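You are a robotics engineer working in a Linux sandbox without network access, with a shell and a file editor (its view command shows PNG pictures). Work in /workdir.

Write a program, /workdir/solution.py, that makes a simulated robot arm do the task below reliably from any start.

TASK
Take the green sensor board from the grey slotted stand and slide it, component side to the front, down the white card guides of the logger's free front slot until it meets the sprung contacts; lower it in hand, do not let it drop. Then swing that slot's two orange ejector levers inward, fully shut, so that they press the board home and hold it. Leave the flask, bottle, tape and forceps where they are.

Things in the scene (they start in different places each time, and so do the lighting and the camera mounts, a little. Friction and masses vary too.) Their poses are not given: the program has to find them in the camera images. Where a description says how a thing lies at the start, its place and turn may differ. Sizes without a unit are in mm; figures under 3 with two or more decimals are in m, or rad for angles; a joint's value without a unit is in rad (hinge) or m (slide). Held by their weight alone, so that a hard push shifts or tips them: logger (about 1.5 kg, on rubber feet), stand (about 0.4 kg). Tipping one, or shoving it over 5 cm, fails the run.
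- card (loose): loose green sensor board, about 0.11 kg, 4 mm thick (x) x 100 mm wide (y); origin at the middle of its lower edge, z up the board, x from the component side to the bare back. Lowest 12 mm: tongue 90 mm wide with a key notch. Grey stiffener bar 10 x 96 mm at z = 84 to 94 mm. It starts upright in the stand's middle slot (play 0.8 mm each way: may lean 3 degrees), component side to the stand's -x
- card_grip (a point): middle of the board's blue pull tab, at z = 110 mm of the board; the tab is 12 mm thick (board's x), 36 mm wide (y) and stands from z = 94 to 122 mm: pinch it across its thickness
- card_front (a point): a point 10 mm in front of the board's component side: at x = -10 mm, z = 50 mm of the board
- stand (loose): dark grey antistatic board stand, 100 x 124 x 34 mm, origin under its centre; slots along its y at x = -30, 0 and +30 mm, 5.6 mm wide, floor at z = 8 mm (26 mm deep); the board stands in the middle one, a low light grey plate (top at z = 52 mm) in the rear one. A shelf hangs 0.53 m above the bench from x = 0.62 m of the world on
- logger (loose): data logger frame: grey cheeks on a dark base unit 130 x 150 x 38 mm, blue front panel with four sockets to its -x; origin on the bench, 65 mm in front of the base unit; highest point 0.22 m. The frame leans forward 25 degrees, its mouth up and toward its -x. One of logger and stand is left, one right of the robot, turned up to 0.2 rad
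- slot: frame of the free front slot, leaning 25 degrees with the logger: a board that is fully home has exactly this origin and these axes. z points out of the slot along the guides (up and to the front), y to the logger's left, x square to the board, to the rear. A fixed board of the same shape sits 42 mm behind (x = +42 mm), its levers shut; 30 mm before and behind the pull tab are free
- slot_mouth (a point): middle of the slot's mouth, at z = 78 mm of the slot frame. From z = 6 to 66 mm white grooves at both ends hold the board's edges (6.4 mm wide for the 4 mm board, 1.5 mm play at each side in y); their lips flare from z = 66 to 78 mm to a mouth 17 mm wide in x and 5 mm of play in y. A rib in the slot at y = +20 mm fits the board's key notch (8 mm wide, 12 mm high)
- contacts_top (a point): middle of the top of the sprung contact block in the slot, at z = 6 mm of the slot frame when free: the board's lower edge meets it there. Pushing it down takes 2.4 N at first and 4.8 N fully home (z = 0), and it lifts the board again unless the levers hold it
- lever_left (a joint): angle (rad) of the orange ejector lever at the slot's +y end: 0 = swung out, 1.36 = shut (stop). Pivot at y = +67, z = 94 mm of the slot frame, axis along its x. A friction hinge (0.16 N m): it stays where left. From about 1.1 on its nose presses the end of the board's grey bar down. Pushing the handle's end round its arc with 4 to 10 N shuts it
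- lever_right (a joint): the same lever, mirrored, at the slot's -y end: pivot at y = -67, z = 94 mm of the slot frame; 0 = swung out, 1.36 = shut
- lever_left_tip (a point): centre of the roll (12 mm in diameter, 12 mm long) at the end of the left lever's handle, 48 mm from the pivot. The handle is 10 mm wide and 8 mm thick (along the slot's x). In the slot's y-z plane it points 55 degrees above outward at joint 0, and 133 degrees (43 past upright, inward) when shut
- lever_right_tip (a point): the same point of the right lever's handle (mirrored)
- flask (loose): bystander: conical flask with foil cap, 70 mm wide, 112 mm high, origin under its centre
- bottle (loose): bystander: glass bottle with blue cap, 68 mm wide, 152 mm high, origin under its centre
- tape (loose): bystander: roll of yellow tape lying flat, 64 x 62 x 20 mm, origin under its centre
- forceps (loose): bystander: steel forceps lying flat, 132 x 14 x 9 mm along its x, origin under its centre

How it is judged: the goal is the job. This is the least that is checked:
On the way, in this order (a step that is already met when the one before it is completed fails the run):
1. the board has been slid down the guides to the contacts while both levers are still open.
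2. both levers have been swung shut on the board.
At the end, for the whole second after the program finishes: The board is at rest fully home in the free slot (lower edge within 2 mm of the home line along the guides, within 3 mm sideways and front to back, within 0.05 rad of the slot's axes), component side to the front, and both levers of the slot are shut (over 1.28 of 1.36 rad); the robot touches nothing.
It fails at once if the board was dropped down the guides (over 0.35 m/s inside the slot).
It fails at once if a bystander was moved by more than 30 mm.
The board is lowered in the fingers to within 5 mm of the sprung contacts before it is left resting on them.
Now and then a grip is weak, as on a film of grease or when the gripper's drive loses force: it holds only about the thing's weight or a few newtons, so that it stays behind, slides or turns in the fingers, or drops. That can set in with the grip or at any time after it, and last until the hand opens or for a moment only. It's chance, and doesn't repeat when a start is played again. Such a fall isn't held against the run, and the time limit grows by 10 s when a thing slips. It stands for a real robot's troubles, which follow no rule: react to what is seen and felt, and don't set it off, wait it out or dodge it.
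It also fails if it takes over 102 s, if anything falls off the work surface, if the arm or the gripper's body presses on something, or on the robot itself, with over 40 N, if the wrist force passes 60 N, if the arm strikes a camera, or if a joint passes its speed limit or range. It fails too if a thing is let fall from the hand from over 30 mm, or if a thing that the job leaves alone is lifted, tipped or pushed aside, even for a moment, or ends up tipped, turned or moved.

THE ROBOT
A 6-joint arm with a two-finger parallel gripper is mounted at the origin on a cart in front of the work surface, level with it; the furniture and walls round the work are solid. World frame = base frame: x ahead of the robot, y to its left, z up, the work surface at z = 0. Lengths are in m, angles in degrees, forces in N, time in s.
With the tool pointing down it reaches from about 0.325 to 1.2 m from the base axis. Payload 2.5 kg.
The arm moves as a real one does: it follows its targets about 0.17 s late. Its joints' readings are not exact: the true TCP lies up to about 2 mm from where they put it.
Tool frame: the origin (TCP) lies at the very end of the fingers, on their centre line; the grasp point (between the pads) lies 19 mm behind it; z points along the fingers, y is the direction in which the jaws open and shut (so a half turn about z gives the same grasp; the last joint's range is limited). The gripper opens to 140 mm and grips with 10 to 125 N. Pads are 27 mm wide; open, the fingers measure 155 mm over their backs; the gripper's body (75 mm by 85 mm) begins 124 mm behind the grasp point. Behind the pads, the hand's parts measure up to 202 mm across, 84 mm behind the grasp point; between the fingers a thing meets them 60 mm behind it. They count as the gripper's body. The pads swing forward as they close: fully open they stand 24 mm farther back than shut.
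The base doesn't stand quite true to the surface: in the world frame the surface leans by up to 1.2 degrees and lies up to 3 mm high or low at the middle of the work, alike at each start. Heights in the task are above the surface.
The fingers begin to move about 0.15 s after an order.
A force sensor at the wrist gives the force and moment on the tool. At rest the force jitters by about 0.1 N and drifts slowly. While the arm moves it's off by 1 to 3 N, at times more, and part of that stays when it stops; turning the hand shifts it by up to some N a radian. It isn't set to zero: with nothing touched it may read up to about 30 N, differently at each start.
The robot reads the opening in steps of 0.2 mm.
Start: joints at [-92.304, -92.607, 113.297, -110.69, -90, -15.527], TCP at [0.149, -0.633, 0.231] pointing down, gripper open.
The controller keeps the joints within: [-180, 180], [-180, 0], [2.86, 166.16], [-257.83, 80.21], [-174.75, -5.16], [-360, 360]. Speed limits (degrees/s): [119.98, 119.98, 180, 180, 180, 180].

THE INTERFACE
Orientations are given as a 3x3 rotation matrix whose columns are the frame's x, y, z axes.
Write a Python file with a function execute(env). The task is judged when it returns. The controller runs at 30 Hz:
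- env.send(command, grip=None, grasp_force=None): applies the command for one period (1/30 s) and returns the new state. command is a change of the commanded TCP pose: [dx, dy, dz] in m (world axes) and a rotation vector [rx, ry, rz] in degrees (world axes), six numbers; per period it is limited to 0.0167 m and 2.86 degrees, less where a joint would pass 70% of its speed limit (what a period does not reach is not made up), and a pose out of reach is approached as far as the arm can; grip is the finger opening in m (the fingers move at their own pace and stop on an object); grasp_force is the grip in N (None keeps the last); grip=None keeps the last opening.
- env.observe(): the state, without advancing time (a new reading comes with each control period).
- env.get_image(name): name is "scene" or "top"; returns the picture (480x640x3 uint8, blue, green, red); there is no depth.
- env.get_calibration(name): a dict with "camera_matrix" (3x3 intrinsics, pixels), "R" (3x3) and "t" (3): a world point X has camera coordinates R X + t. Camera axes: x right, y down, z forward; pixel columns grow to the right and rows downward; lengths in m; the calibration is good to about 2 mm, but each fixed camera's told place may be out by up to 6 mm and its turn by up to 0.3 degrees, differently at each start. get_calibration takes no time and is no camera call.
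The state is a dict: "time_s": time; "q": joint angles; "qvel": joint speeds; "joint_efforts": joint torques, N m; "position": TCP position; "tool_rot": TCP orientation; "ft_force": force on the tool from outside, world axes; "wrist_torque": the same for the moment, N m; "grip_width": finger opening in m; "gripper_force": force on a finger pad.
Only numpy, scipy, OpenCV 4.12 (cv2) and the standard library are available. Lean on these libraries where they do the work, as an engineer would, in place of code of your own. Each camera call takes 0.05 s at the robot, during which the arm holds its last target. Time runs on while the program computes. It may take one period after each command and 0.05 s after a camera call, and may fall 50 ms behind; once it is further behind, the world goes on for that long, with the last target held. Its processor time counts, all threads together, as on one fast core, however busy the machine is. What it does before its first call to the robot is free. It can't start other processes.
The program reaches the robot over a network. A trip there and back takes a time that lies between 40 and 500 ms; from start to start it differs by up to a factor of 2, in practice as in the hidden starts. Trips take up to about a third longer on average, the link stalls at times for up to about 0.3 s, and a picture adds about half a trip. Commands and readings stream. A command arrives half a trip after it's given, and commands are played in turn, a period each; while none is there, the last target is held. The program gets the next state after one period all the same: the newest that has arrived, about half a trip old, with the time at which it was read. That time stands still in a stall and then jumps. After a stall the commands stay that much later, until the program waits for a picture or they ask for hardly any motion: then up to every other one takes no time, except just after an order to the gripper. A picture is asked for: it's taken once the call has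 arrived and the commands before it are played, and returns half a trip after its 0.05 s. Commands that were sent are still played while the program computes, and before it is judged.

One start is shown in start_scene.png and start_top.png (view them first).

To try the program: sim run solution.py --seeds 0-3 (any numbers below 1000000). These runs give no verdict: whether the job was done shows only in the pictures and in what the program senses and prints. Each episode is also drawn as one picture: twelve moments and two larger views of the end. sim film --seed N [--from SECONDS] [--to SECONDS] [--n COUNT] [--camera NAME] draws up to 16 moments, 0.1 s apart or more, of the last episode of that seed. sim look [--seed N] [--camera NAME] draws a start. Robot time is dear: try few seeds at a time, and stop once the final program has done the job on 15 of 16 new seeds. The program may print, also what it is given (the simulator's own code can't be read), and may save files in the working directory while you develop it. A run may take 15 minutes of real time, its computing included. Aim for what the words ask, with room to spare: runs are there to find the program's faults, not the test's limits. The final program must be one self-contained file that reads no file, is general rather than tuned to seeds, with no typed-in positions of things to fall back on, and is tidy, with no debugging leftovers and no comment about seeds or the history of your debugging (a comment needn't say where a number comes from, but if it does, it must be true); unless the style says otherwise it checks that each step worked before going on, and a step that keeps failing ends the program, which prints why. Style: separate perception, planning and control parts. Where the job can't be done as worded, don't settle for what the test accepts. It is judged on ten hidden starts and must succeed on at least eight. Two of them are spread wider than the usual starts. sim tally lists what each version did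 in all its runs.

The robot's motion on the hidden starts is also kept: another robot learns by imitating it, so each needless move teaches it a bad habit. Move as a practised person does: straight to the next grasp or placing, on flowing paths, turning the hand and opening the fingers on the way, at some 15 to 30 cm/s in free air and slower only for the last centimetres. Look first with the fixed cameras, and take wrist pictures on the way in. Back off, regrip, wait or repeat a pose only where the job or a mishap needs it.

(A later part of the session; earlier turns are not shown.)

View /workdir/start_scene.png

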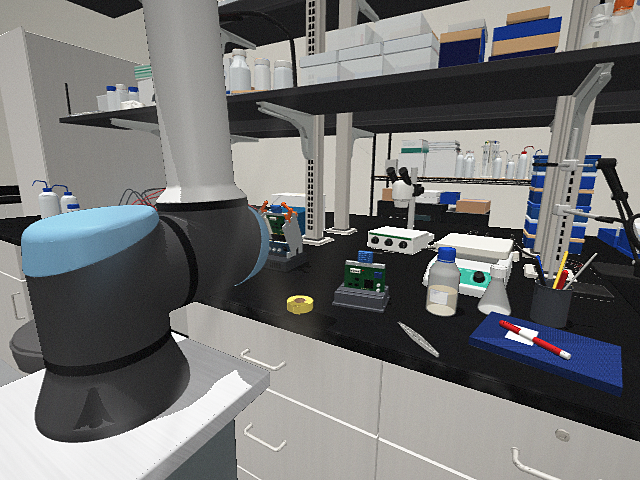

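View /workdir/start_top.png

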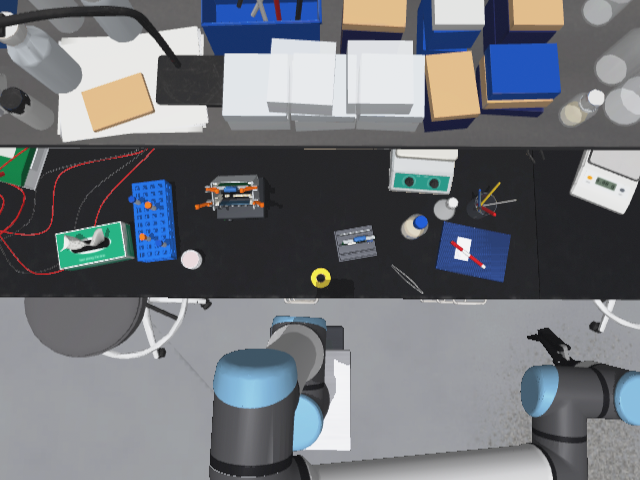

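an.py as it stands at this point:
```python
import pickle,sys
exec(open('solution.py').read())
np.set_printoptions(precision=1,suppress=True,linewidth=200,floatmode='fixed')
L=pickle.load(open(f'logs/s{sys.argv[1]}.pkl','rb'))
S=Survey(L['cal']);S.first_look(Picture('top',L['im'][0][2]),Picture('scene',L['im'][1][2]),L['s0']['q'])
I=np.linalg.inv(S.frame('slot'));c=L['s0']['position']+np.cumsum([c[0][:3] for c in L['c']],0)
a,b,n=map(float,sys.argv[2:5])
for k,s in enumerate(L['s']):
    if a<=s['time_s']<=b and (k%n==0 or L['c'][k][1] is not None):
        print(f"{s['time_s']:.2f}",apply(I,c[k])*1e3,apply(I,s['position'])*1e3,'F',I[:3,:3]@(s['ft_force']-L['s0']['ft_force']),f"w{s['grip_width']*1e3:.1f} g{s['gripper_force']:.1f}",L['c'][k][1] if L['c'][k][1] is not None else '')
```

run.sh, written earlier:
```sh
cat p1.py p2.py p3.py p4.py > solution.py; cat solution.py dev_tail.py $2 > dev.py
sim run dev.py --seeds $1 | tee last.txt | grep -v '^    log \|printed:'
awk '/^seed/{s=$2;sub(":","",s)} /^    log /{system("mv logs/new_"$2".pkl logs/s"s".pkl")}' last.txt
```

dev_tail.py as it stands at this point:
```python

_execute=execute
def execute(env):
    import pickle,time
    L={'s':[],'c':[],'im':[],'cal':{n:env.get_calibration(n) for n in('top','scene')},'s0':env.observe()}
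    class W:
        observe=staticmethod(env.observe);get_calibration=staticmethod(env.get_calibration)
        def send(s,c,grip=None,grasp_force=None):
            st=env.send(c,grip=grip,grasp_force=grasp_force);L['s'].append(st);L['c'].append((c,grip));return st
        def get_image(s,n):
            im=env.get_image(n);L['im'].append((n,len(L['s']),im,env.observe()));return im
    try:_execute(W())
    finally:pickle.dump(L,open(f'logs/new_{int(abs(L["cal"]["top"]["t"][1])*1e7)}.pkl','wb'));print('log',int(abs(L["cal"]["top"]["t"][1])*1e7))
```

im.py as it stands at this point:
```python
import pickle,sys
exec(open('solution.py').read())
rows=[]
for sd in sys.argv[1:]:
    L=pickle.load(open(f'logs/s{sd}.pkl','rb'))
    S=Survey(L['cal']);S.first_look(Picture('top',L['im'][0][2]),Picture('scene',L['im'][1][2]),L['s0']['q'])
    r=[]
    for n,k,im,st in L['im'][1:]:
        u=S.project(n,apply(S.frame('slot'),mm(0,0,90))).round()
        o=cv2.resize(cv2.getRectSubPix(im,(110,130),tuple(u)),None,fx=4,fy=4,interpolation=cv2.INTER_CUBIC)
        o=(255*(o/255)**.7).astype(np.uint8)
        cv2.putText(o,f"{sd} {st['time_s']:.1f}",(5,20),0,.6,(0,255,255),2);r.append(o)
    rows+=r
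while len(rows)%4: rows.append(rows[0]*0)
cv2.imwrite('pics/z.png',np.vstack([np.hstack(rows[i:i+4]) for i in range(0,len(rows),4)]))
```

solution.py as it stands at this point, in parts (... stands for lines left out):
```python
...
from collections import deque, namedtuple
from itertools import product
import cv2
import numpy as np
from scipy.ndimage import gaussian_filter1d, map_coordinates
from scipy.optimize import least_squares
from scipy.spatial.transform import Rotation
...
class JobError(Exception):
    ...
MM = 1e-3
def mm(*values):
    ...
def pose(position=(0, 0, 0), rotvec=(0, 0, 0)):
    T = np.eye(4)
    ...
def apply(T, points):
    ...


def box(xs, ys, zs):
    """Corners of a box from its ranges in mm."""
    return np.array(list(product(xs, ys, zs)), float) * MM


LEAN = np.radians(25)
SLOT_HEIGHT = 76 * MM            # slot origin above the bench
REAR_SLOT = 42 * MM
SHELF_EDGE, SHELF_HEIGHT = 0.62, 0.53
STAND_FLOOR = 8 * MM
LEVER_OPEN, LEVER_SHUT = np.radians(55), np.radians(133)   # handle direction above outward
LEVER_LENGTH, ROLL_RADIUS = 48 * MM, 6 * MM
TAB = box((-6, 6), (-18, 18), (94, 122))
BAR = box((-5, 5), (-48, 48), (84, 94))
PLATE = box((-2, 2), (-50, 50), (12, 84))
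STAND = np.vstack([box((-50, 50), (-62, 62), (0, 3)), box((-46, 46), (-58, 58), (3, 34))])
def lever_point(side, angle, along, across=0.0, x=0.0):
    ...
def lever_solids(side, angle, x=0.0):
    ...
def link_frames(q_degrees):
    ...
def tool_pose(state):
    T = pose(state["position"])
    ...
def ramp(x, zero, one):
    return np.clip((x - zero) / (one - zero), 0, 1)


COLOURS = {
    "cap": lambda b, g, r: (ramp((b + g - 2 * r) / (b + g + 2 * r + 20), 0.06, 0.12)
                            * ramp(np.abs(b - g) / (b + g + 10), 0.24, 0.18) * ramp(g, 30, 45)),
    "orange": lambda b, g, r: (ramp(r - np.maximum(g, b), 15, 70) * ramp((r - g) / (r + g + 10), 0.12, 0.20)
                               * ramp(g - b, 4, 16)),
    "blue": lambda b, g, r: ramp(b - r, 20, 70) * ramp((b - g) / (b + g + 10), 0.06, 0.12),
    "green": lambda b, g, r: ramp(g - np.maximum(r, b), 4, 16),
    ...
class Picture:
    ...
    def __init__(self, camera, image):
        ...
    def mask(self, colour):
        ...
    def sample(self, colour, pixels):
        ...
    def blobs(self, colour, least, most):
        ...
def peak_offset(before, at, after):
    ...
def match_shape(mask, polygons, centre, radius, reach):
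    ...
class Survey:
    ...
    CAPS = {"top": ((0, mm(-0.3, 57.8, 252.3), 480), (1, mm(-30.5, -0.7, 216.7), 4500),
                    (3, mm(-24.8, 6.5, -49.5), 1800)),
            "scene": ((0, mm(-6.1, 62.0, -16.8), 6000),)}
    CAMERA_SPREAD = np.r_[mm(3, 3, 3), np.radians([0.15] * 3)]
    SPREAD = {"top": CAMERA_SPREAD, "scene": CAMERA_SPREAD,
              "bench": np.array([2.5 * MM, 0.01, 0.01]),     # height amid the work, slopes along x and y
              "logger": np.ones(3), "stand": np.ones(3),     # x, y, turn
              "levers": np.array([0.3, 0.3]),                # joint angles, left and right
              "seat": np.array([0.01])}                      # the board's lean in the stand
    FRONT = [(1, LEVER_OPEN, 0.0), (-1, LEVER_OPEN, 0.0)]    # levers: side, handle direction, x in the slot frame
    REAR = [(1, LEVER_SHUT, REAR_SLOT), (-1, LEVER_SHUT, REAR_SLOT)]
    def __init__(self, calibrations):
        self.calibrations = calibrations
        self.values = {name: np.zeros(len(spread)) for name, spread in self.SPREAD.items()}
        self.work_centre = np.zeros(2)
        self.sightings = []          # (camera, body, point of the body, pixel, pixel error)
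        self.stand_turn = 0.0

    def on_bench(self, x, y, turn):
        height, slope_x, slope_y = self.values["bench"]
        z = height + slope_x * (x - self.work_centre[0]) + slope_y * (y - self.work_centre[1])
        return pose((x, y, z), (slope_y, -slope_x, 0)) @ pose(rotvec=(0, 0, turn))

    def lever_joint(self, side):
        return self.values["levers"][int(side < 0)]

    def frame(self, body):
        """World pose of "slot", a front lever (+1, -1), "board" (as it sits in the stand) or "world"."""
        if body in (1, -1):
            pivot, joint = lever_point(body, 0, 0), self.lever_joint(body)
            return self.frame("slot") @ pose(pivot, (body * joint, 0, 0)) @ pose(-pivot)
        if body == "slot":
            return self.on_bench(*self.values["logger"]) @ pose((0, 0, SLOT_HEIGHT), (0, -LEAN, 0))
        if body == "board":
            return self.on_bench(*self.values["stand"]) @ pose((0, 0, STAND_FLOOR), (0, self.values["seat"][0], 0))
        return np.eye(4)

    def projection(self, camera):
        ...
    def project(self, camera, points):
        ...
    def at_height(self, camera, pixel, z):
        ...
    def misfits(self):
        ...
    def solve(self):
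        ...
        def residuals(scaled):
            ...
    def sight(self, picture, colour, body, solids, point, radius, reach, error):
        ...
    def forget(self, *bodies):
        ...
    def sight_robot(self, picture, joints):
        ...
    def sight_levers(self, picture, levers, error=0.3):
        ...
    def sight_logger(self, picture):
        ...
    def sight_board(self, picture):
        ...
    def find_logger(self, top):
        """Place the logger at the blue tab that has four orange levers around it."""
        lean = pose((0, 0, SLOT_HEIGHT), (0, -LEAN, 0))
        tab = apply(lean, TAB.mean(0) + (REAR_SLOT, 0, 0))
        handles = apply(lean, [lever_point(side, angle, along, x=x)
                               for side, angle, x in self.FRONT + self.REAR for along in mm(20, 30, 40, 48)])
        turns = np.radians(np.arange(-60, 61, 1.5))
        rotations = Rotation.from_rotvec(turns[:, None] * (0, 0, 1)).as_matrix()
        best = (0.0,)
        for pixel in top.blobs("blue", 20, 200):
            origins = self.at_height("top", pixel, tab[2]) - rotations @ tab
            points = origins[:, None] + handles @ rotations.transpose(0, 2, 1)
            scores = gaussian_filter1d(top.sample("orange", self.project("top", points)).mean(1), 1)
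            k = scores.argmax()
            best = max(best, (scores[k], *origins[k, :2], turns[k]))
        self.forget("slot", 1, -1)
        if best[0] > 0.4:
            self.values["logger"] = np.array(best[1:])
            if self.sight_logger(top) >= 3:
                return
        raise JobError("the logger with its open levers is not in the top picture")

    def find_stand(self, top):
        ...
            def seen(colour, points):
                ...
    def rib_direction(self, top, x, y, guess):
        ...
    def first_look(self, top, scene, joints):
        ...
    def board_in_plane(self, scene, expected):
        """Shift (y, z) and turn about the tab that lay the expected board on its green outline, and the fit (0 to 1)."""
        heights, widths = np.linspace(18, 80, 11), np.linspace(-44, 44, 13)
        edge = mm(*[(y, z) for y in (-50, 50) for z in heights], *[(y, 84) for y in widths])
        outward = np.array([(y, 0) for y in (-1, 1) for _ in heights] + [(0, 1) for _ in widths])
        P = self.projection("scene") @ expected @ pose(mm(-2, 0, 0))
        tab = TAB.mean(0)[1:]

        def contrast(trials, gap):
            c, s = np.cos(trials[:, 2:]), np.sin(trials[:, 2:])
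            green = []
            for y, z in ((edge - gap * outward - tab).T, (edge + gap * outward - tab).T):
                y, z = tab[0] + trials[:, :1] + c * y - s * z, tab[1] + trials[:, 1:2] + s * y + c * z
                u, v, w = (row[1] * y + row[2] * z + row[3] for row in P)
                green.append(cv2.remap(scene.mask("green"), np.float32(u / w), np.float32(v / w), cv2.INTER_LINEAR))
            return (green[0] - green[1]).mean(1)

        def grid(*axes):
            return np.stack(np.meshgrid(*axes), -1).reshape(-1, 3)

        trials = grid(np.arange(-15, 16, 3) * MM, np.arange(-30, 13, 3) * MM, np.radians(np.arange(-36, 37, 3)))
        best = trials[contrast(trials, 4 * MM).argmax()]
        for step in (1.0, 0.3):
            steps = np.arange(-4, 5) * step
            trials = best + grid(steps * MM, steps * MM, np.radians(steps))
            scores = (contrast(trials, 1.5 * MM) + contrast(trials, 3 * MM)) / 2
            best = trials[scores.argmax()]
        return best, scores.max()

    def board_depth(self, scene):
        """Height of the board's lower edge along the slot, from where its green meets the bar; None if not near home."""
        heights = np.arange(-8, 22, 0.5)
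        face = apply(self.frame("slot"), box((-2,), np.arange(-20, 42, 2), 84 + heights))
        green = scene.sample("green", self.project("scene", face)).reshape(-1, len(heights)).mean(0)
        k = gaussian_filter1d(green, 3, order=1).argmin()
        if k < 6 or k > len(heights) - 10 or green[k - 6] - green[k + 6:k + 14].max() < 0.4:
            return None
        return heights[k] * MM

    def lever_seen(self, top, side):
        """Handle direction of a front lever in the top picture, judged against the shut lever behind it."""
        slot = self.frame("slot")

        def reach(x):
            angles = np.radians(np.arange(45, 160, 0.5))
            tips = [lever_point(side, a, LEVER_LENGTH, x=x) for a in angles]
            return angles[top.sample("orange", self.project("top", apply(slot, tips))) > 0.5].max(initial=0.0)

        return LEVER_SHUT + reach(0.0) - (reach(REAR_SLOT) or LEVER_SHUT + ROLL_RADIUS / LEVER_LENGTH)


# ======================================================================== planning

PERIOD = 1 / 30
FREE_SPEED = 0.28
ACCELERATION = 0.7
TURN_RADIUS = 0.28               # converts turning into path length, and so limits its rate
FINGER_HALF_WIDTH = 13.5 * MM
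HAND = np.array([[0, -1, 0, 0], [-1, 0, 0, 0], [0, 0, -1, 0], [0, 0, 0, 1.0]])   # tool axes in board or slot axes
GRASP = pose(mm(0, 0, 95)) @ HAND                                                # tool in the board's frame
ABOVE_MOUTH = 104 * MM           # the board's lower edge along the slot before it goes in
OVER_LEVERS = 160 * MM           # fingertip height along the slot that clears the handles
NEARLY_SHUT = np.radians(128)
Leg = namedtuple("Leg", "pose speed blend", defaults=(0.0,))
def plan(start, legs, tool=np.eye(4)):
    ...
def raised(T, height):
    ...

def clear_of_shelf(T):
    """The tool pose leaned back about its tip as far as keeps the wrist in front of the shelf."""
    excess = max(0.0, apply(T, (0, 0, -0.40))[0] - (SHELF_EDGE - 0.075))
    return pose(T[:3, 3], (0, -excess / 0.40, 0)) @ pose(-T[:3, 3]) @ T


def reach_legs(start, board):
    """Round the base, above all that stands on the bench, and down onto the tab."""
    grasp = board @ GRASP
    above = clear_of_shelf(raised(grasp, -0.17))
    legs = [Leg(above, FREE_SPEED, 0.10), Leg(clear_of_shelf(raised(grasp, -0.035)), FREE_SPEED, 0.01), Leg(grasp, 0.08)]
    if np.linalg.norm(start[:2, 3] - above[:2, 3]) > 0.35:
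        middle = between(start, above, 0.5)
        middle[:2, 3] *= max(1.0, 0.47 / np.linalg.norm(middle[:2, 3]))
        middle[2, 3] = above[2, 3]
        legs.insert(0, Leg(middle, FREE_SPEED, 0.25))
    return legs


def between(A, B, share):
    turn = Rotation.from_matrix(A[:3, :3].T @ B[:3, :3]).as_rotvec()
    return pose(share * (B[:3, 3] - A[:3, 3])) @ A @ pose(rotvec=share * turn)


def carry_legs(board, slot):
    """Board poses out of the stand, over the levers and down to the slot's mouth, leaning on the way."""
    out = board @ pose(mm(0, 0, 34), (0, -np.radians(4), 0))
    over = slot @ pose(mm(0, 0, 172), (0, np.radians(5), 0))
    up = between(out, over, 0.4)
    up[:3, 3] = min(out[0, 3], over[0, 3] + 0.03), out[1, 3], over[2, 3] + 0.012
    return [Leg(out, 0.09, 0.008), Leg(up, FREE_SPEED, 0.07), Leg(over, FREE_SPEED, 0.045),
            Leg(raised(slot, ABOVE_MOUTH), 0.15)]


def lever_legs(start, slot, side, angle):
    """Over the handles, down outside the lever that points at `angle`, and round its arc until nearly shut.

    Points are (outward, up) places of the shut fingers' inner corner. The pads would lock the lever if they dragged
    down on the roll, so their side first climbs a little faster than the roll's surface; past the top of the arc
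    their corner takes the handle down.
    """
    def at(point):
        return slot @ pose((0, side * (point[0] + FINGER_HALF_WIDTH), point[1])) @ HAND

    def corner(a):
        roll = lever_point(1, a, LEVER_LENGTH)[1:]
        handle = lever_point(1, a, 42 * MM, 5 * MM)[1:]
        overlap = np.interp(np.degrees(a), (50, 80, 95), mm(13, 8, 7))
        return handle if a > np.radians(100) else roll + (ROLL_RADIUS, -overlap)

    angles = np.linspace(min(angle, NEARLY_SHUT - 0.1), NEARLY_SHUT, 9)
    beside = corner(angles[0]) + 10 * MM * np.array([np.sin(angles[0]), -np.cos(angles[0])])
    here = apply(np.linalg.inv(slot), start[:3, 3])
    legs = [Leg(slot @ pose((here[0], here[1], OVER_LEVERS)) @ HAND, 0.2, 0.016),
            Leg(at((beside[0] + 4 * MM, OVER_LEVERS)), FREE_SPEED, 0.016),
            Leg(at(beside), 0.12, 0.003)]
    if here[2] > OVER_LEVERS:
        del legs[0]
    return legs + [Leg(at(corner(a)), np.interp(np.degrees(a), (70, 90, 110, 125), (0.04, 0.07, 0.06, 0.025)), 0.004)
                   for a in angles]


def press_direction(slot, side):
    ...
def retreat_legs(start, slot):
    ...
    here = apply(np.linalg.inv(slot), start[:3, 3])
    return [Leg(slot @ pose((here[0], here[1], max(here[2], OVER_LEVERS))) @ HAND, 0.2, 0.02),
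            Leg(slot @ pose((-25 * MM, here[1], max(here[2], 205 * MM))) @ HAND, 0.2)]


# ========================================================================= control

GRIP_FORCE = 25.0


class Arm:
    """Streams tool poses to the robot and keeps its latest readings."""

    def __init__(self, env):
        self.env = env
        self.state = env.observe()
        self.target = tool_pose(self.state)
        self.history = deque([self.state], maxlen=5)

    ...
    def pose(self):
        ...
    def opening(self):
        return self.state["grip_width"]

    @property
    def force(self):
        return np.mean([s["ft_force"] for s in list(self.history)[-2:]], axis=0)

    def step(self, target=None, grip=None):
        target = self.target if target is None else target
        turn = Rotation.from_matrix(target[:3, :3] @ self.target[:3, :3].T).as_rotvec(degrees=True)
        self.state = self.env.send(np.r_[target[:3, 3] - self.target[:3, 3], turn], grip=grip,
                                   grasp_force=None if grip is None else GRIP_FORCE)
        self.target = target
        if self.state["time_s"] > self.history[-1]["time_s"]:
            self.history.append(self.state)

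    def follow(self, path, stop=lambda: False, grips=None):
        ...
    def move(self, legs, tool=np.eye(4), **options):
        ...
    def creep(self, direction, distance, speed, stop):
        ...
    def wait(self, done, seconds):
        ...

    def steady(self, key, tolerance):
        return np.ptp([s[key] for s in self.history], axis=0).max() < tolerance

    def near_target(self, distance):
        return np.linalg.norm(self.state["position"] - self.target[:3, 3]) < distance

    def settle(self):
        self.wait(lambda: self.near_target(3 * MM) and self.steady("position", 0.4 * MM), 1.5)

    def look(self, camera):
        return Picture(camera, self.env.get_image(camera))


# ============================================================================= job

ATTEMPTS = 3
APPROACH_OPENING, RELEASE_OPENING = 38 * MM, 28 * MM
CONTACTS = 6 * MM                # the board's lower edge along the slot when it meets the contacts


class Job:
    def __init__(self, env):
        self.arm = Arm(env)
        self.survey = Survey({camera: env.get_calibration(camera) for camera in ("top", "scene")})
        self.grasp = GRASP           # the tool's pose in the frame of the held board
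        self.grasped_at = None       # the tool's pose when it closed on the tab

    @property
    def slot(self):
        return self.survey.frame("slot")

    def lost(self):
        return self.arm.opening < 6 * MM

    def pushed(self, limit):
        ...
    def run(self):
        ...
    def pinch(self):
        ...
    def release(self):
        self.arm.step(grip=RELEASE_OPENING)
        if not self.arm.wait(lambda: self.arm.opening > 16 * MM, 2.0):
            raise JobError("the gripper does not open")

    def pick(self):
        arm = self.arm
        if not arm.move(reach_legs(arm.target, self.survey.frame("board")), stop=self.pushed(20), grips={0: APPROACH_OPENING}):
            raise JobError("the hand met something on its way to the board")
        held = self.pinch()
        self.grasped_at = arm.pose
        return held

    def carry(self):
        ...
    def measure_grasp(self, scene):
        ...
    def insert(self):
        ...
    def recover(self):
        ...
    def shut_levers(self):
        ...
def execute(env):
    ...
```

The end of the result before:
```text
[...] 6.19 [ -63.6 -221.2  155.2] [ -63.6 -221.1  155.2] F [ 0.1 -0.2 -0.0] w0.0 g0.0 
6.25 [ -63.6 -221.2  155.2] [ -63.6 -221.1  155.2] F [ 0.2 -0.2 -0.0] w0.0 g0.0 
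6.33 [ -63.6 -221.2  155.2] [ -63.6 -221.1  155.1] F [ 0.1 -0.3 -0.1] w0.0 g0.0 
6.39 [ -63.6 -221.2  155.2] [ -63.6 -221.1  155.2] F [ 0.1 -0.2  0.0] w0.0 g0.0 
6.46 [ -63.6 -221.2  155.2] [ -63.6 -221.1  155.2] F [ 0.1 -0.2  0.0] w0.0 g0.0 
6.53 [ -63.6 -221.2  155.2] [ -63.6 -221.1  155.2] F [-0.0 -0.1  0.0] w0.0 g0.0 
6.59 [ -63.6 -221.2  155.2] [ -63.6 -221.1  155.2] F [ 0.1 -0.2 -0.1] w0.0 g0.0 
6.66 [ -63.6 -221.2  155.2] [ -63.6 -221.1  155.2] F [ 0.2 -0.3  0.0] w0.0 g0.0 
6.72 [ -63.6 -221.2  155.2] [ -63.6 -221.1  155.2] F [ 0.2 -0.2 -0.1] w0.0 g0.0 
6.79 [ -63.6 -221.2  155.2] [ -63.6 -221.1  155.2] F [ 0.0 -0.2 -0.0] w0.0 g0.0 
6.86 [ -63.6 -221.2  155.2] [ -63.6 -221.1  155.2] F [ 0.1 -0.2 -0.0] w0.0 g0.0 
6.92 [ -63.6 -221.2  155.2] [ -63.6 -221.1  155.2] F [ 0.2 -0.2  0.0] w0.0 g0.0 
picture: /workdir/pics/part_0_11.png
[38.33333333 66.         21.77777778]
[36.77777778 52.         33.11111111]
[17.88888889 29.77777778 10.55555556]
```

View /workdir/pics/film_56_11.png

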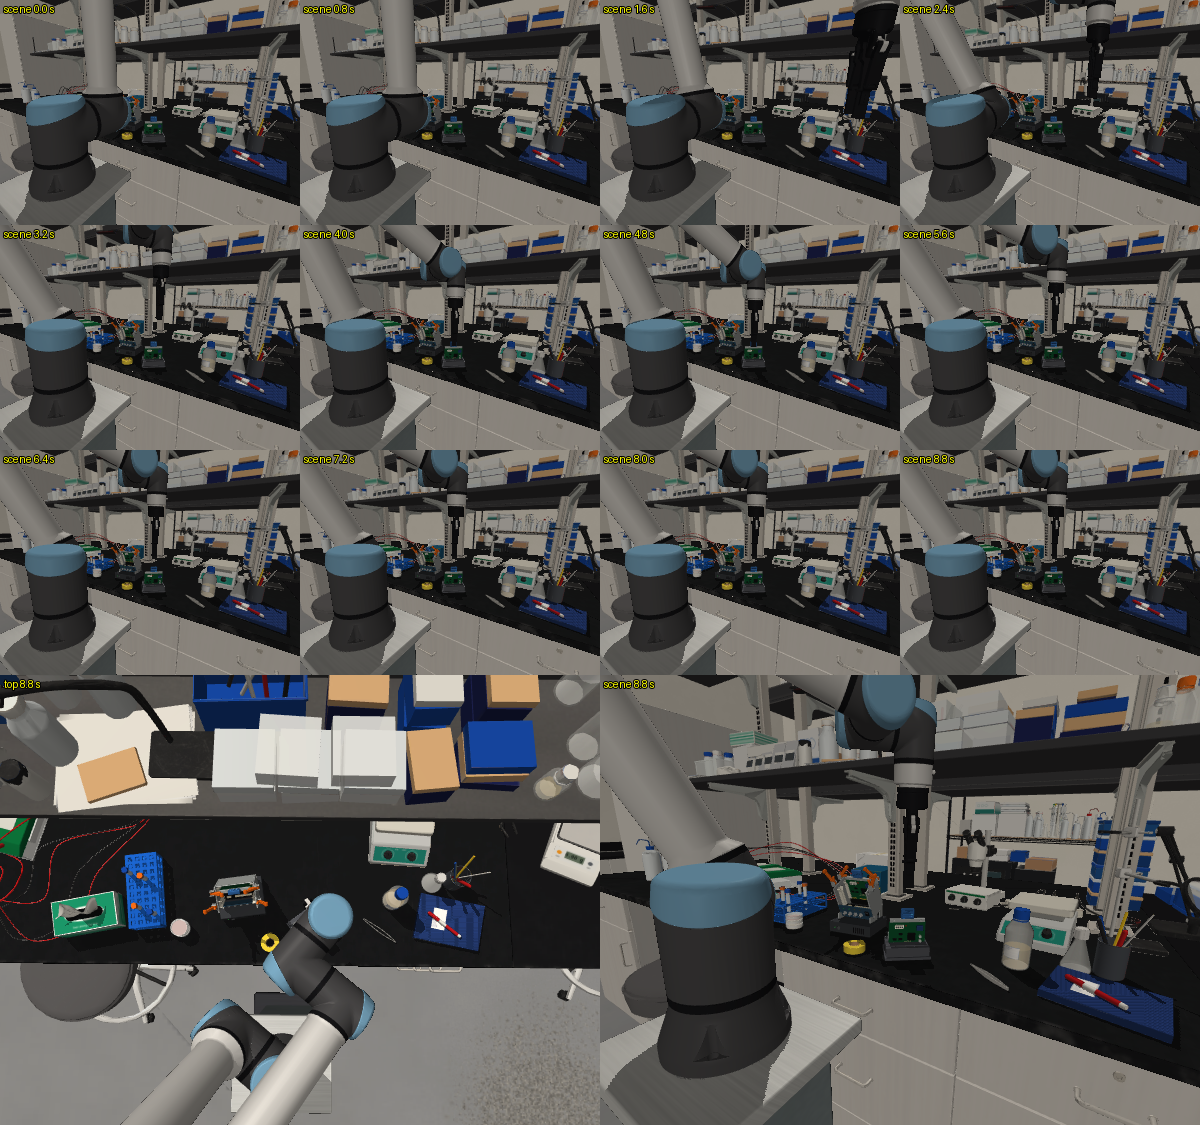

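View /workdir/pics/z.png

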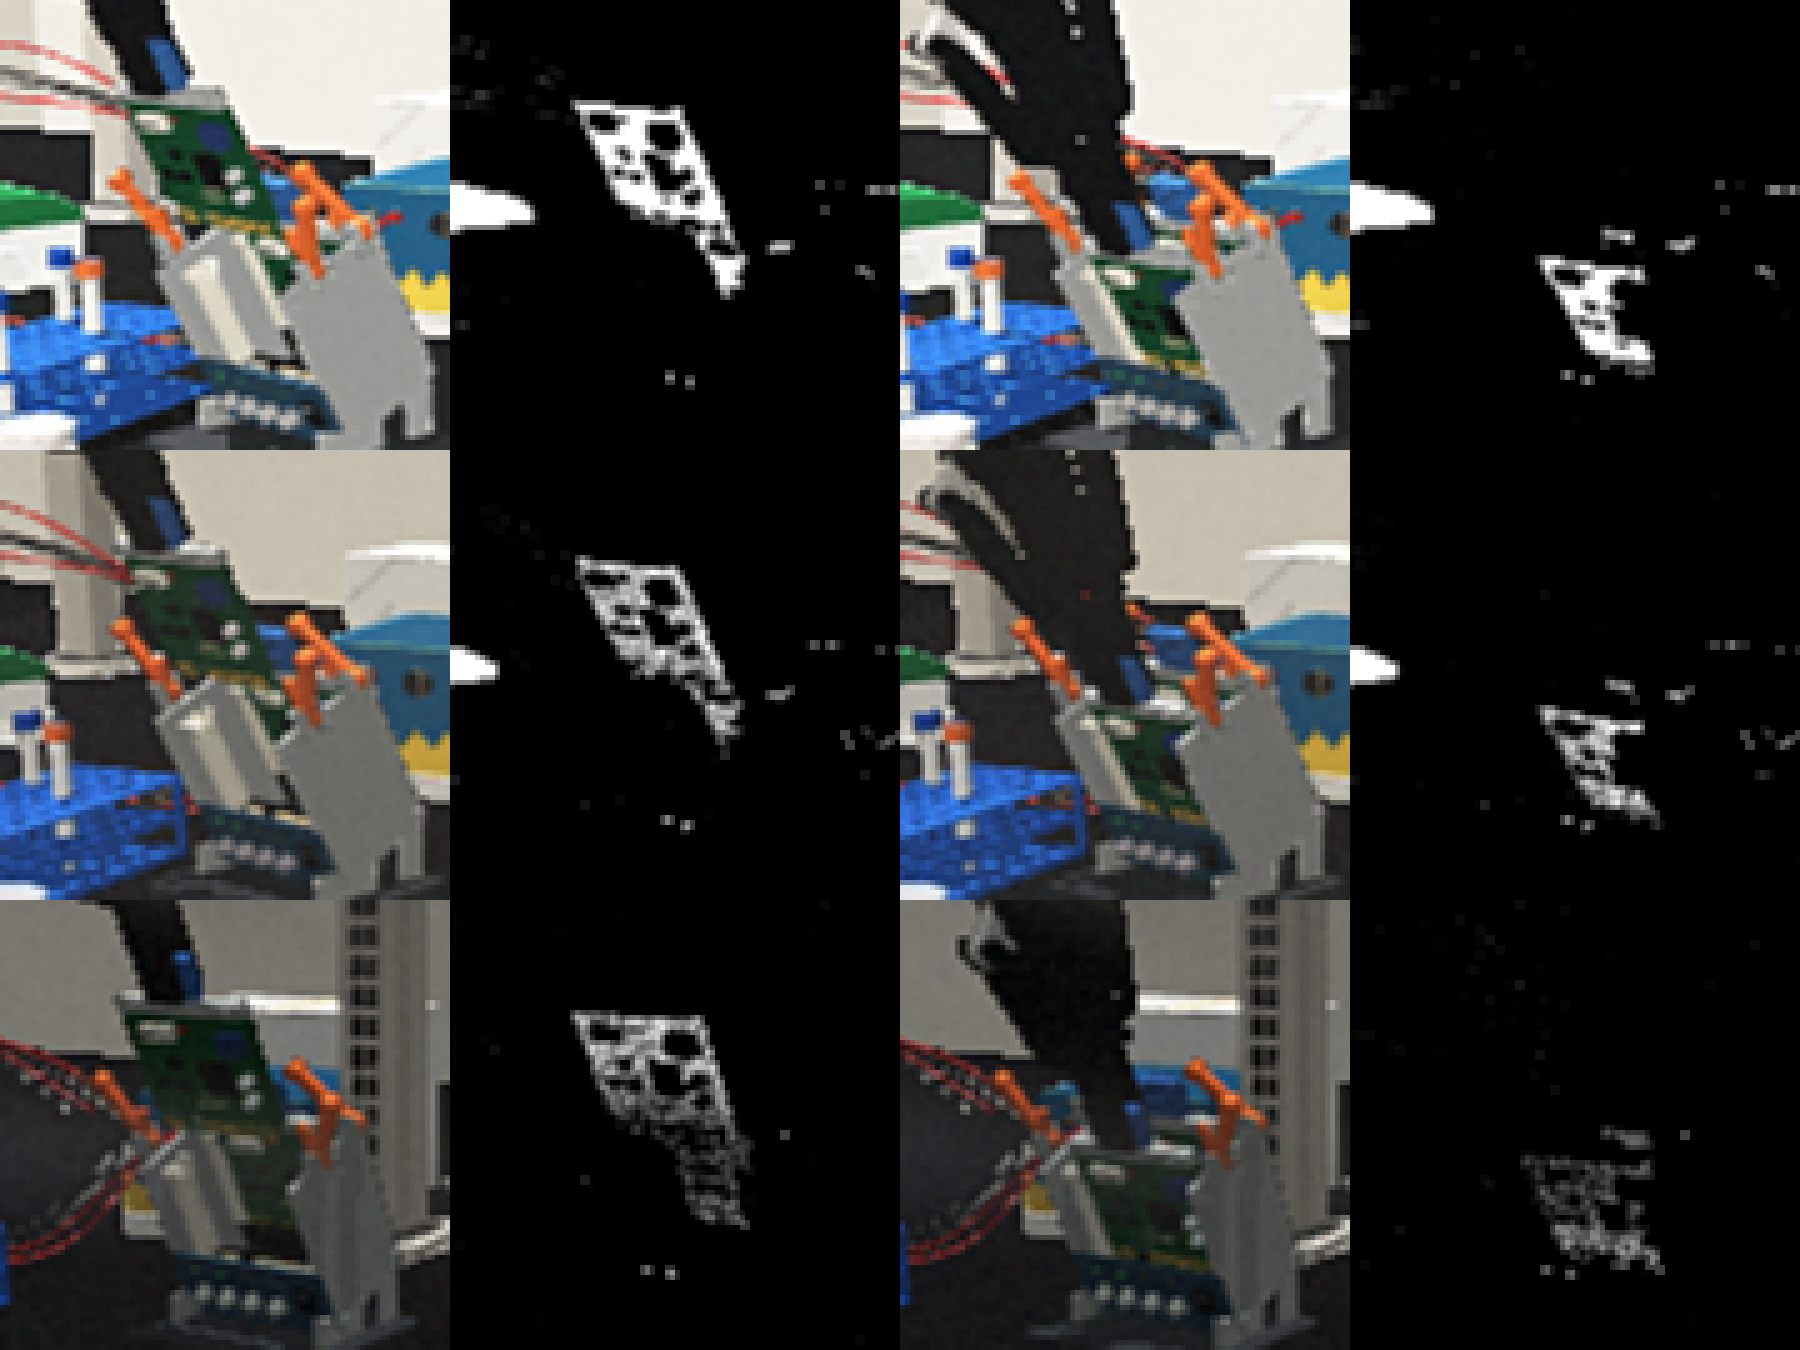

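```bash
cd /workdir; python3 - <<'E'
s=open('p1.py').read()
s=s.replace('ramp(g - np.maximum(r, b), 4, 16),','ramp((2 * g - r - b) / (g + 25), 0.12, 0.40) * ramp((g - np.maximum(r, b)) / (g + 25), 0.0, 0.08),')
s=s.replace('''    "green": lambda b, g, r: ramp((2 * g - r - b) / (g + 25), 0.12, 0.40) * ramp((g - np.maximum(r, b)) / (g + 25), 0.0, 0.08),''','''    "green": lambda b, g, r: (ramp((2 * g - r - b) / (g + 25), 0.12, 0.40)
                              * ramp((g - np.maximum(r, b)) / (g + 25), 0.0, 0.08)),''')
s=s.replace('SHELF_EDGE, SHELF_HEIGHT = 0.62, 0.53','CONTACTS = 6 * MM                # the board\'s lower edge along the slot when it meets the contacts\nSHELF_EDGE = 0.62')
s=s.replace('STAND_FLOOR = 8 * MM','STAND_FLOOR, STAND_DEPTH = 8 * MM, 26 * MM')
s=''.join(l for l in s.splitlines(True) if not l.startswith(('BAR =','PLATE =','STAND =')))
open('p1.py','w').write(s)

s=open('p2.py').read()
s=s.replace('box((-2,), np.arange(-20, 42, 2), 84 + heights)','box((-5,), np.arange(-20, 42, 2), 84 + heights)').replace('np.arange(-8, 22, 0.5)','np.arange(-10, 22, 0.5)')
s=s.replace('green[k + 6:k + 14].max() < 0.4','green[k + 6:k + 14].max() < 0.3')
s=s.replace('''"""Shift (y, z) and turn about the tab that lay the expected board on its green outline, and the fit (0 to 1)."""''','''"""Shift (y, z) and turn about the tab that lay the expected board on its green outline; None if not seen."""''')
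s=s.replace('return best, scores.max()','self.fit = scores.max()  # DBG\n        return best if scores.max() > 0.45 else None').replace('np.arange(-30, 13, 3)','np.arange(-30, 31, 3)')
s=s.replace('''"""Height of the board's lower edge along the slot, from where its green meets the bar; None if not near home."""''','''"""The board's lower edge along the slot, from where its green meets the bar; None if not near home."""''')
s=s.replace('''judged against the shut lever behind it."""''','''judged against the shut one behind; None if hidden."""''')
s=s.replace('''        return LEVER_SHUT + reach(0.0) - (reach(REAR_SLOT) or LEVER_SHUT + ROLL_RADIUS / LEVER_LENGTH)
''','''        front, rear = reach(0.0), reach(REAR_SLOT)
        return LEVER_SHUT + front - rear if front and rear else None
''')
open('p2.py','w').write(s)

s=open('p3.py').read()
a=s.index('def reach_legs');b=s.index('def carry_legs')
s=s[:a]+'''def between(A, B, share):
    turn = Rotation.from_matrix(A[:3, :3].T @ B[:3, :3]).as_rotvec()
    return pose(share * (B[:3, 3] - A[:3, 3])) @ A @ pose(rotvec=share * turn)


def reach_legs(start, board):
    """Round the base, above all that stands on the bench, and down onto the tab."""
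    grasp = board @ GRASP
    away = apply(np.linalg.inv(grasp), start[:3, 3])
    above = clear_of_shelf(raised(grasp, -0.17))
    legs = []
    if np.hypot(*away[:2]) > 0.35:
        middle = between(start, above, 0.5)
        middle[:2, 3] *= max(1.0, 0.47 / np.linalg.norm(middle[:2, 3]))
        middle[2, 3] = above[2, 3]
        legs.append(Leg(middle, FREE_SPEED, 0.25))
    if np.hypot(*away[:2]) > 0.06:
        legs.append(Leg(above, FREE_SPEED, 0.10))
    if away[2] < -0.04:
        legs.append(Leg(clear_of_shelf(raised(grasp, -0.035)), FREE_SPEED, 0.01))
    return legs + [Leg(grasp, 0.08)]


'''+s[b:]
s=s.replace('def lever_legs','''def slide_legs(slot):
    """Board poses through the flared mouth and down the guides to just above the contacts."""
    return [Leg(raised(slot, 86 * MM), 0.08, 0.004), Leg(raised(slot, 62 * MM), 0.045),
            Leg(raised(slot, 18 * MM), 0.08), Leg(raised(slot, CONTACTS + 5 * MM), 0.04)]


def slipped_grasp(y, z, turn):
    """The tool's pose in the frame of a board that has shifted and turned about its tab."""
    tab = TAB.mean(0)
    return np.linalg.inv(pose(tab + (0, y, z), (turn, 0, 0)) @ pose(-tab)) @ GRASP


def lever_legs''')
s=s.replace('GRIP_FORCE = 25.0\n\n\n','')
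s=s.replace('grip=None):\n        target','grip=None, squeeze=None):\n        target').replace('''grip=grip,
                                   grasp_force=None if grip is None else GRIP_FORCE)''','grip=grip, grasp_force=squeeze)')
a=s.index('    def settle')
s=s[:a]+'''    def settle(self):
        self.wait(lambda: self.near_target(3 * MM) and self.steady("position", 0.4 * MM), 1.0)

    def resync(self):
        """In free air: adopt the measured pose if the controller cut earlier commands short."""
        if not self.near_target(3 * MM):
            self.settle()
            if not self.near_target(3 * MM):
                self.target = self.pose

    def pushed(self, limit, rest=None):
        """A test for the wrist force differing by over `limit` from `rest` (by default, from what it is now)."""
        rest = self.force if rest is None else rest
        return lambda: np.linalg.norm(self.force - rest) > limit

    def force_rise(self):
        return np.linalg.norm(self.history[-1]["ft_force"] - self.history[0]["ft_force"])

    def look(self, camera):
        image = self.env.get_image(camera)
        self.note(self.env.observe())
        return Picture(camera, image)
'''
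s=s.replace('''        self.state = self.env.send(np.r_[target[:3, 3] - self.target[:3, 3], turn], grip=grip, grasp_force=squeeze)
        self.target = target
        if self.state["time_s"] > self.history[-1]["time_s"]:
            self.history.append(self.state)
''','''        self.note(self.env.send(np.r_[target[:3, 3] - self.target[:3, 3], turn], grip=grip, grasp_force=self.squeeze))
        self.target = target

    def note(self, state):
        self.state = state
        if state["time_s"] > self.history[-1]["time_s"]:
            self.history.append(state)
''').replace(', squeeze=None','').replace('        self.history = deque','        self.squeeze = GRIP_FORCE\n        self.history = deque').replace('class Arm:','LIGHT_GRIP, GRIP_FORCE, HARD_GRIP = 10.0, 25.0, 70.0\n\n\nclass Arm:')
open('p3.py','w').write(s)
E
cat > p4.py <<'E'


# ============================================================================= job

ATTEMPTS = 4
APPROACH_OPENING, RELEASE_OPENING = 38 * MM, 28 * MM


class Job:
    """The steps of the job, each checked by feel or by sight."""

    def __init__(self, env):
        self.arm = Arm(env)
        self.survey = Survey({camera: env.get_calibration(camera) for camera in ("top", "scene")})
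        self.grasp = GRASP           # the tool's pose in the frame of the held board
        self.weakened = False        # whether the present grip has been felt to go weak
        self.free_force = None       # wrist force in free air above the slot

    @property
    def slot(self):
        return self.survey.frame("slot")

    def run(self):
        self.survey.first_look(self.arm.look("top"), self.arm.look("scene"), self.arm.state["q"])
        self.fetch()
        self.insert()
        self.open_fingers(RELEASE_OPENING)
        self.shut_levers()

    def lost(self):
        """Whether the fingers are empty; also answers a weakening grip by squeezing harder."""
        if self.arm.state["gripper_force"] < 0.7 * GRIP_FORCE and not self.weakened:
            print("The grip has gone weak.")
            self.weakened = True
            self.arm.squeeze = HARD_GRIP
        return self.arm.opening < 6 * MM

    def open_fingers(self, opening):
        arm = self.arm
        arm.squeeze = GRIP_FORCE
        arm.step(grip=opening)
        if not arm.wait(lambda: arm.opening > opening - 10 * MM, 2.0):
            raise JobError("the gripper does not open")

    def take(self, board, opening):
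        """Reach for the tab of the board at this pose and pinch it; returns whether it is between the pads."""
        arm = self.arm
        if not arm.move(reach_legs(arm.target, board), stop=arm.pushed(20), grips={0: opening}):
            raise JobError("the hand met something on its way to the board")
        arm.wait(lambda: arm.near_target(10 * MM), 1.0)
        arm.step(grip=0.0)
        arm.wait(lambda: arm.opening < 15 * MM and arm.steady("grip_width", 0.7 * MM), 2.0)
        self.grasp, self.weakened = GRASP, False
        return 8 * MM < arm.opening < 15 * MM

    def fetch(self):
        """Bring the board from the stand to above the slot's mouth."""
        board = self.survey.frame("board")
        for _ in range(ATTEMPTS):
            if self.take(board, APPROACH_OPENING) and self.carry(board):
                return
            print("The board is still in the stand; gripping it again.")
            self.open_fingers(APPROACH_OPENING)
        raise JobError("the board cannot be lifted out of the stand")

    def carry(self, board):
        """Lift the board and take it to the slot; False if it stays in the stand."""
        arm = self.arm
        path = plan(arm.target, carry_legs(board, self.slot), GRASP)
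        in_stand = np.argmax(path[:, 2, 3] - path[0, 2, 3] > STAND_DEPTH - 3 * MM)
        if not arm.follow(path[:in_stand], stop=lambda: self.lost() or self.weakened):
            arm.squeeze = LIGHT_GRIP     # lets a board that has slid down slide back as it is set down
            arm.move([Leg(board, 0.04)], GRASP, stop=arm.pushed(12))
            return False
        if arm.follow(path[in_stand:], stop=self.lost):
            arm.wait(lambda: arm.near_target(8 * MM), 1.0)
            return True
        seen = self.survey.board_in_plane(arm.look("scene"), board)
        if seen is None or np.any(np.abs(seen) > (10 * MM, 7 * MM, np.radians(5))):
            raise JobError("the board slipped out of the fingers and does not stand where its tab can be taken")
        return False

    def measure_grasp(self, scene):
        """Allow for a board that is seen to have slid or turned in the fingers."""
        seen = self.survey.board_in_plane(scene, self.arm.target @ np.linalg.inv(GRASP))
        print('inhand', None if seen is None else np.round(seen * [1e3, 1e3, 57.3], 1), round(self.survey.fit, 2))  # DBG
        if seen is None:
            return
        y, z, turn = seen
        if abs(z) > 5 * MM or abs(turn) > np.radians(1.2 if self.weakened else 2.2):
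            print("The board has moved in the fingers.")
            # The slanting view gives the sideways shift only roughly.
            self.grasp = slipped_grasp(y - np.clip(y, -4 * MM, 4 * MM), z, turn)

    def insert(self):
        """Slide the board down the guides until it rests on the contacts."""
        arm, survey = self.arm, self.survey
        for attempt in range(ATTEMPTS):
            scene = arm.look("scene")
            arm.resync()
            self.free_force = arm.force
            if attempt == 0:
                survey.sight_levers(scene, survey.FRONT[:1], 0.4)
                survey.sight_levers(scene, survey.REAR[1:], 0.8)
                survey.solve()
            self.measure_grasp(scene)
            jammed = arm.pushed(12)
            slid = not self.lost() and arm.move(slide_legs(self.slot), self.grasp, stop=lambda: self.lost() or jammed())
            if slid and self.touch_contacts():
                return
            if self.lost():
                return self.reseat()
            print("The board is stuck in the guides; drawing it back.")
            push = (arm.force - self.free_force) @ self.slot[:3, :2]
            survey.shift_slot(2.5 * MM * push / max(np.linalg.norm(push), 4.0))
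            arm.move([Leg(raised(self.slot, ABOVE_MOUTH), 0.08)], self.grasp)
            arm.settle()
        raise JobError("the board does not slide down the guides")

    def touch_contacts(self):
        """Lower the board until the springs push back; returns whether it is on them."""
        arm, up = self.arm, self.slot[:3, 2]
        sliding = np.mean([s["ft_force"] for s in arm.history], axis=0)
        felt = arm.creep(-up, 13 * MM, 0.012, lambda: self.lost() or (arm.force - sliding) @ up > 1.7)
        depth = self.survey.board_depth(arm.look("scene"))
        print('touch', felt, np.round((np.linalg.inv(self.slot) @ arm.pose @ np.linalg.inv(self.grasp))[:3, 3] * 1e3, 1), depth, np.round((sliding - self.free_force) @ self.slot[:3, :3], 1))  # DBG
        if self.lost():
            return False
        return felt and not self.weakened if depth is None else depth < CONTACTS + 4.5 * MM

    def reseat(self):
        """Take a board that slipped down the guides in hand again and set it on the contacts."""
        arm = self.arm
        self.open_fingers(RELEASE_OPENING)
        depth = self.survey.board_depth(arm.look("scene"))
        if depth is None or depth > CONTACTS + 6 * MM:
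            raise JobError("the board slipped out of the fingers and is not seen down in the slot")
        for _ in range(ATTEMPTS):
            if self.take(raised(self.slot, CONTACTS), RELEASE_OPENING):
                arm.move([Leg(raised(self.slot, CONTACTS + 5 * MM), 0.04)], GRASP)
                arm.settle()
                if self.touch_contacts():
                    return
            self.open_fingers(RELEASE_OPENING)
        raise JobError("the board that slipped into the slot cannot be set on the contacts")

    def swing(self, side, angle):
        """Push a lever round from `angle` with the shut fingers; returns whether its stop was felt."""
        arm, slot = self.arm, self.slot
        path = plan(arm.target, lever_legs(arm.target, slot, side, angle))
        above_tab = np.argmax(apply(np.linalg.inv(slot), path[:, :3, 3])[:, 2] > OVER_LEVERS - 15 * MM)
        firm, hard = arm.pushed(12, self.free_force), arm.pushed(20, self.free_force)
        unloaded = above_tab + 12        # readings lag: until here they may still show the last press
        arm.follow(path[:unloaded], grips={above_tab: 0.0})
        arm.wait(lambda: not firm(), 0.5)
        return (arm.follow(path[unloaded:], stop=arm.pushed(16, self.free_force))
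                and arm.creep(press_direction(slot, side), 15 * MM, 0.006,
                              lambda: hard() or (firm() and arm.force_rise() > 4)))

    def shut_levers(self):
        arm, survey = self.arm, self.survey
        pending = {side: LEVER_OPEN + max(0.0, survey.lever_joint(side)) for side in (1, -1)}
        for _ in range(ATTEMPTS):
            felt = {side: self.swing(side, angle) for side, angle in pending.items()}
            arm.move(retreat_legs(arm.target, self.slot))
            top = arm.look("top")
            for side in felt:
                angle = survey.lever_seen(top, side)
                print('lever', side, felt[side], angle and round(angle * 57.3, 1))  # DBG
                if angle is None:
                    shut = felt[side]
                else:
                    shut = angle > LEVER_SHUT - np.radians(7 if felt[side] else 1)
                    pending[side] = max(LEVER_OPEN, angle - np.radians(3))
                if shut:
                    del pending[side]
            if not pending:
                return
            print("A lever is not fully shut; pushing it again.")
        raise JobError("a lever does not shut")


def execute(env):
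    try:
        Job(env).run()
        print("The board is in the slot and both levers are shut.")
    except JobError as error:
        print("Stopped:", error)
E
python3 - <<'E'
s=open('p2.py').read()
s=s.replace('''        self.stand_turn = 0.0
''','''        self.stand_turn = 0.0
        self.slot_shift = np.zeros(3)
''',1).replace('@ pose((0, 0, SLOT_HEIGHT), (0, -LEAN, 0))\n        if body == "board"','@ SLOT @ pose(self.slot_shift)\n        if body == "board"')
s=s.replace('        lean = pose((0, 0, SLOT_HEIGHT), (0, -LEAN, 0))\n','').replace('apply(lean,','apply(SLOT,')
s=s.replace('    def lever_joint','''    def shift_slot(self, shift):
        """Correct the slot's place along its x and y by what was felt."""
        self.slot_shift[:2] += shift

    def lever_joint''')
open('p2.py','w').write(s)
s=open('p1.py').read()
s=s.replace('LEAN = np.radians(25)\nSLOT_HEIGHT = 76 * MM            # slot origin above the bench','SLOT = pose(mm(0, 0, 76), (0, -np.radians(25), 0))     # the slot frame over the bench point beneath it')
open('p1.py','w').write(s)
s=open('dev_tail.py').read()
s=s.replace('try:_execute(W())',"try:w=W();_execute(w);[w.send(np.zeros(6)) for _ in range(6)];w.get_image('scene')")
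open('dev_tail.py','w').write(s)
E
sed -i '1s/.*/cat p1.py p2.py p3.py p4.py > full.py; grep -v "# DBG" full.py > solution.py; cat full.py $2 dev_tail.py > dev.py/' run.sh; cat p1.py p2.py p3.py p4.py > full.py
cat > off.py <<'E'
import pickle
exec(open('full.py').read())
np.set_printoptions(precision=1,suppress=True)
for sd in (0,1,2,3,4,8,9,10,11,12,13,42):
    L=pickle.load(open(f'logs/s{sd}.pkl','rb'));P=[Picture(n,im) for n,k,im,st in L['im']]
    S=Survey(L['cal']);S.first_look(P[0],P[1],L['s0']['q'])
    def bp(p,T):
        r=S.board_in_plane(p,T);return (None if r is None else r*[1e3,1e3,57.3]),round(float(S.fit),2)
    if sd==11: print(bp(P[2],S.frame('board')));continue
    S.sight_levers(P[2],S.FRONT[:1],.4);S.sight_levers(P[2],S.REAR[1:],.8);S.solve()
    g=[s['gripper_force'] for s in L['s'][:L['im'][3][1]] if .008<s['grip_width']<.012][3:]
    print(sd,bp(P[2],tool_pose(L['im'][2][3])@np.linalg.inv(GRASP)),'empty stand',bp(P[3],S.frame('board')),[S.board_depth(P[i]) for i in (1,2,3,5)],round(min(g),1))
E
python3 off.py | sed 's/np.float64//g'
```

```text
0 (array([-3.4,  2.7, -1.6]), 0.78) empty stand (None, 0.0) [None, None, (0.0055), (-0.0005)] 27.0
1 (array([ 0.7, -1.7,  0. ]), 0.84) empty stand (None, 0.04) [(0.014), None, (0.006500000000000001), (0.001)] 26.7
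2 (array([-6. ,  3.7, -0.3]), 0.64) empty stand (None, 0.01) [None, None, (0.006500000000000001), (-0.0015)] 27.2
3 (array([-2.7, -0.3,  1. ]), 0.53) empty stand (None, 0.01) [None, None, (0.0055), (-0.0015)] 27.1
4 (array([-2.9,  0.6,  0.3]), 0.59) empty stand (None, 0.02) [None, None, (0.0045000000000000005), (-0.0015)] 24.7
8 (array([-1.9, -0.4, -0.1]), 0.73) empty stand (None, 0.0) [None, None, (0.0055), (-0.0005)] 26.4
9 (array([ 0.7, -1.3,  0. ]), 0.89) empty stand (None, 0.03) [(0.014), (0.014), (0.006500000000000001), (0.001)] 26.7
10 (array([-3. ,  0.4, -0.7]), 0.78) empty stand (None, 0.01) [None, None, (0.007), (-0.001)] 10.0
(array([-1.9, -1.7,  0.3]), 0.82)
12 (array([-0.3,  1.6, -1.7]), 0.7) empty stand (None, 0.07) [None, None, (0.005), (-0.0025)] 26.2
13 (array([-2.9, -2. , -0.4]), 0.76) empty stand (None, 0.03) [(0.014), None, (0.006), (-0.001)] 26.5
42 (array([-1.7, -0.3,  0.3]), 0.77) empty stand (None, 0.04) [(0.012), (0.012), (0.005), (-0.0015)] 26.6
```

```bash
cd /workdir; python3 an.py 10 4 12 1 | grep -v 'g2[5-7]\.\|g0.0' | head -20
sed -i 's/scores.max() > 0.45/scores.max() > 0.35/' p2.py; sed -i 's/depth > CONTACTS + 6 \* MM/depth > SEATED/; s/depth < CONTACTS + 4.5 \* MM/depth < SEATED/; s/^APPROACH_OPENING.*/&\nSEATED = CONTACTS + 4.5 * MM     # a lower edge seen below this is on the contacts/' p4.py
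cat > inj1.py <<'E'

# false weak reading at lift-off, then a turned and high grasp, then a short lever press
_take=Job.take;_n=[0,0]
def take(self,board,o):
    _n[0]+=1
    if _n[0]==1:
        r=_take(self,board,o);self.k=0;return r
    T=board@pose(mm(0,0,108),(np.radians(7),0,0))@pose(mm(0,0,-100));r=_take(self,T,o)
    self.arm.move([Leg(pose((0,0,.04))@self.arm.target,.08)]);return r
Job.take=take
_cl=carry_legs
carry_legs=lambda b,s:_cl(b,s) if _n[0]==1 else _cl(b,s)[1:]
_lost=Job.lost
def lost(self):
    self.k+=1
    if self.k==6:self.weakened=True
    return _lost(self)
Job.lost=lost
_creep=Arm.creep
def creep(self,d,dist,sp,stop):
    _n[1]+=1
    return _creep(self,d,.0005 if _n[1]==2 else dist,sp,stop)
Arm.creep=creep
E
cat > inj2.py <<'E'

# slot misplaced by 8 mm, then the reseat routine
_ins=Job.insert
def ins(self):
    self.survey.shift_slot(mm(0,8));self.arm.move([Leg(raised(self.slot,ABOVE_MOUTH),.08)],GRASP);self.arm.settle();_ins(self);self.reseat()
Job.insert=ins
E
bash run.sh 14 inj1.py; bash run.sh 15 inj2.py
```

```text
10.16 [-0.1 -0.5 97.5] [ -0.2  -0.6 100.5] F [ 0.1  0.2 -1.2] w11.4 g13.9 
10.19 [-0.1 -0.5 97.2] [ -0.2  -0.5 100.1] F [ 0.1  0.1 -1.2] w11.4 g11.5 
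10.22 [-0.1 -0.5 96.9] [-0.1 -0.5 99.9] F [ 0.1  0.1 -0.9] w11.4 g10.4 
10.27 [-0.1 -0.5 96.6] [-0.2 -0.5 99.5] F [-0.2 -0.3 -0.2] w11.7 g10.1 
10.30 [-0.1 -0.6 96.3] [-0.1 -0.5 99.2] F [-0.0  0.1  1.1] w11.7 g10.0 
10.60 [-0.1 -0.6 96.3] [-0.1 -0.6 96.8] F [-0.2  0.1  0.5] w11.7 g10.0 0.028
10.63 [-0.1 -0.6 96.3] [-0.1 -0.6 96.7] F [-0.2  0.1  0.7] w11.7 g10.0 
10.67 [-0.1 -0.6 96.3] [-0.1 -0.6 96.6] F [-0.3  0.1  0.6] w11.7 g10.0 
10.71 [-0.1 -0.6 96.3] [-0.0 -0.6 96.5] F [-0.2  0.1  0.8] w10.8 g32.5 
10.74 [-0.1 -0.6 96.3] [-0.1 -0.6 96.5] F [-0.0  0.2  0.9] w10.8 g32.5 
10.77 [-0.1 -0.6 96.3] [-0.1 -0.6 96.4] F [-0.1  0.1  1.0] w10.8 g32.5 
10.81 [-0.1 -0.6 96.3] [-0.0 -0.6 96.4] F [0.0 0.3 0.9] w10.8 g32.5 
10.83 [-0.1 -0.6 96.3] [-0.1 -0.5 96.4] F [-0.2  0.2  0.9] w10.8 g32.5 
10.87 [-0.1 -0.6 96.3] [-0.0 -0.5 96.4] F [-0.2  0.2  1.0] w10.8 g32.5 
seed 14: ran (28.64 s, 0.18 s of it while the program computed)
  peaks (forces smoothed over 0.04 s; joint_speed as a share of its limit): {'wrist_N': 24.94, 'joint_speed': 0.45}
    The board is still in the stand; gripping it again.
    inhand [ 0.6 -9.3 -7. ] 0.87
    The board has moved in the fingers.
    touch True [-0.   0.   4.9] 0.006 [-0.3  0.6 -0.1]
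    lever 1 False 120.5
    lever -1 True 132.0
    A lever is not fully shut; pushing it again.
    lever 1 True 133.0
    The board is in the slot and both levers are shut.
seed 14 drawn, picture: /workdir/pics/film_58_14.png
1 run
seed 15: ran (27.14 s, 0.22 s of it while the program computed)
  peaks (forces smoothed over 0.04 s; joint_speed as a share of its limit): {'wrist_N': 25.43, 'joint_speed': 0.41}
    inhand [-5.   3.  -0.3] 0.6
    touch True [-0.  -0.   0.9] 0.007 [-0.2  0.  -0.1]
    touch True [ 0.  -0.   3.1] 0.006500000000000001 [ 0.1  0.  -0.2]
    lever 1 True 134.5
    lever -1 True 133.5
    The board is in the slot and both levers are shut.
seed 15 drawn, picture: /workdir/pics/film_59_15.png
1 run
```

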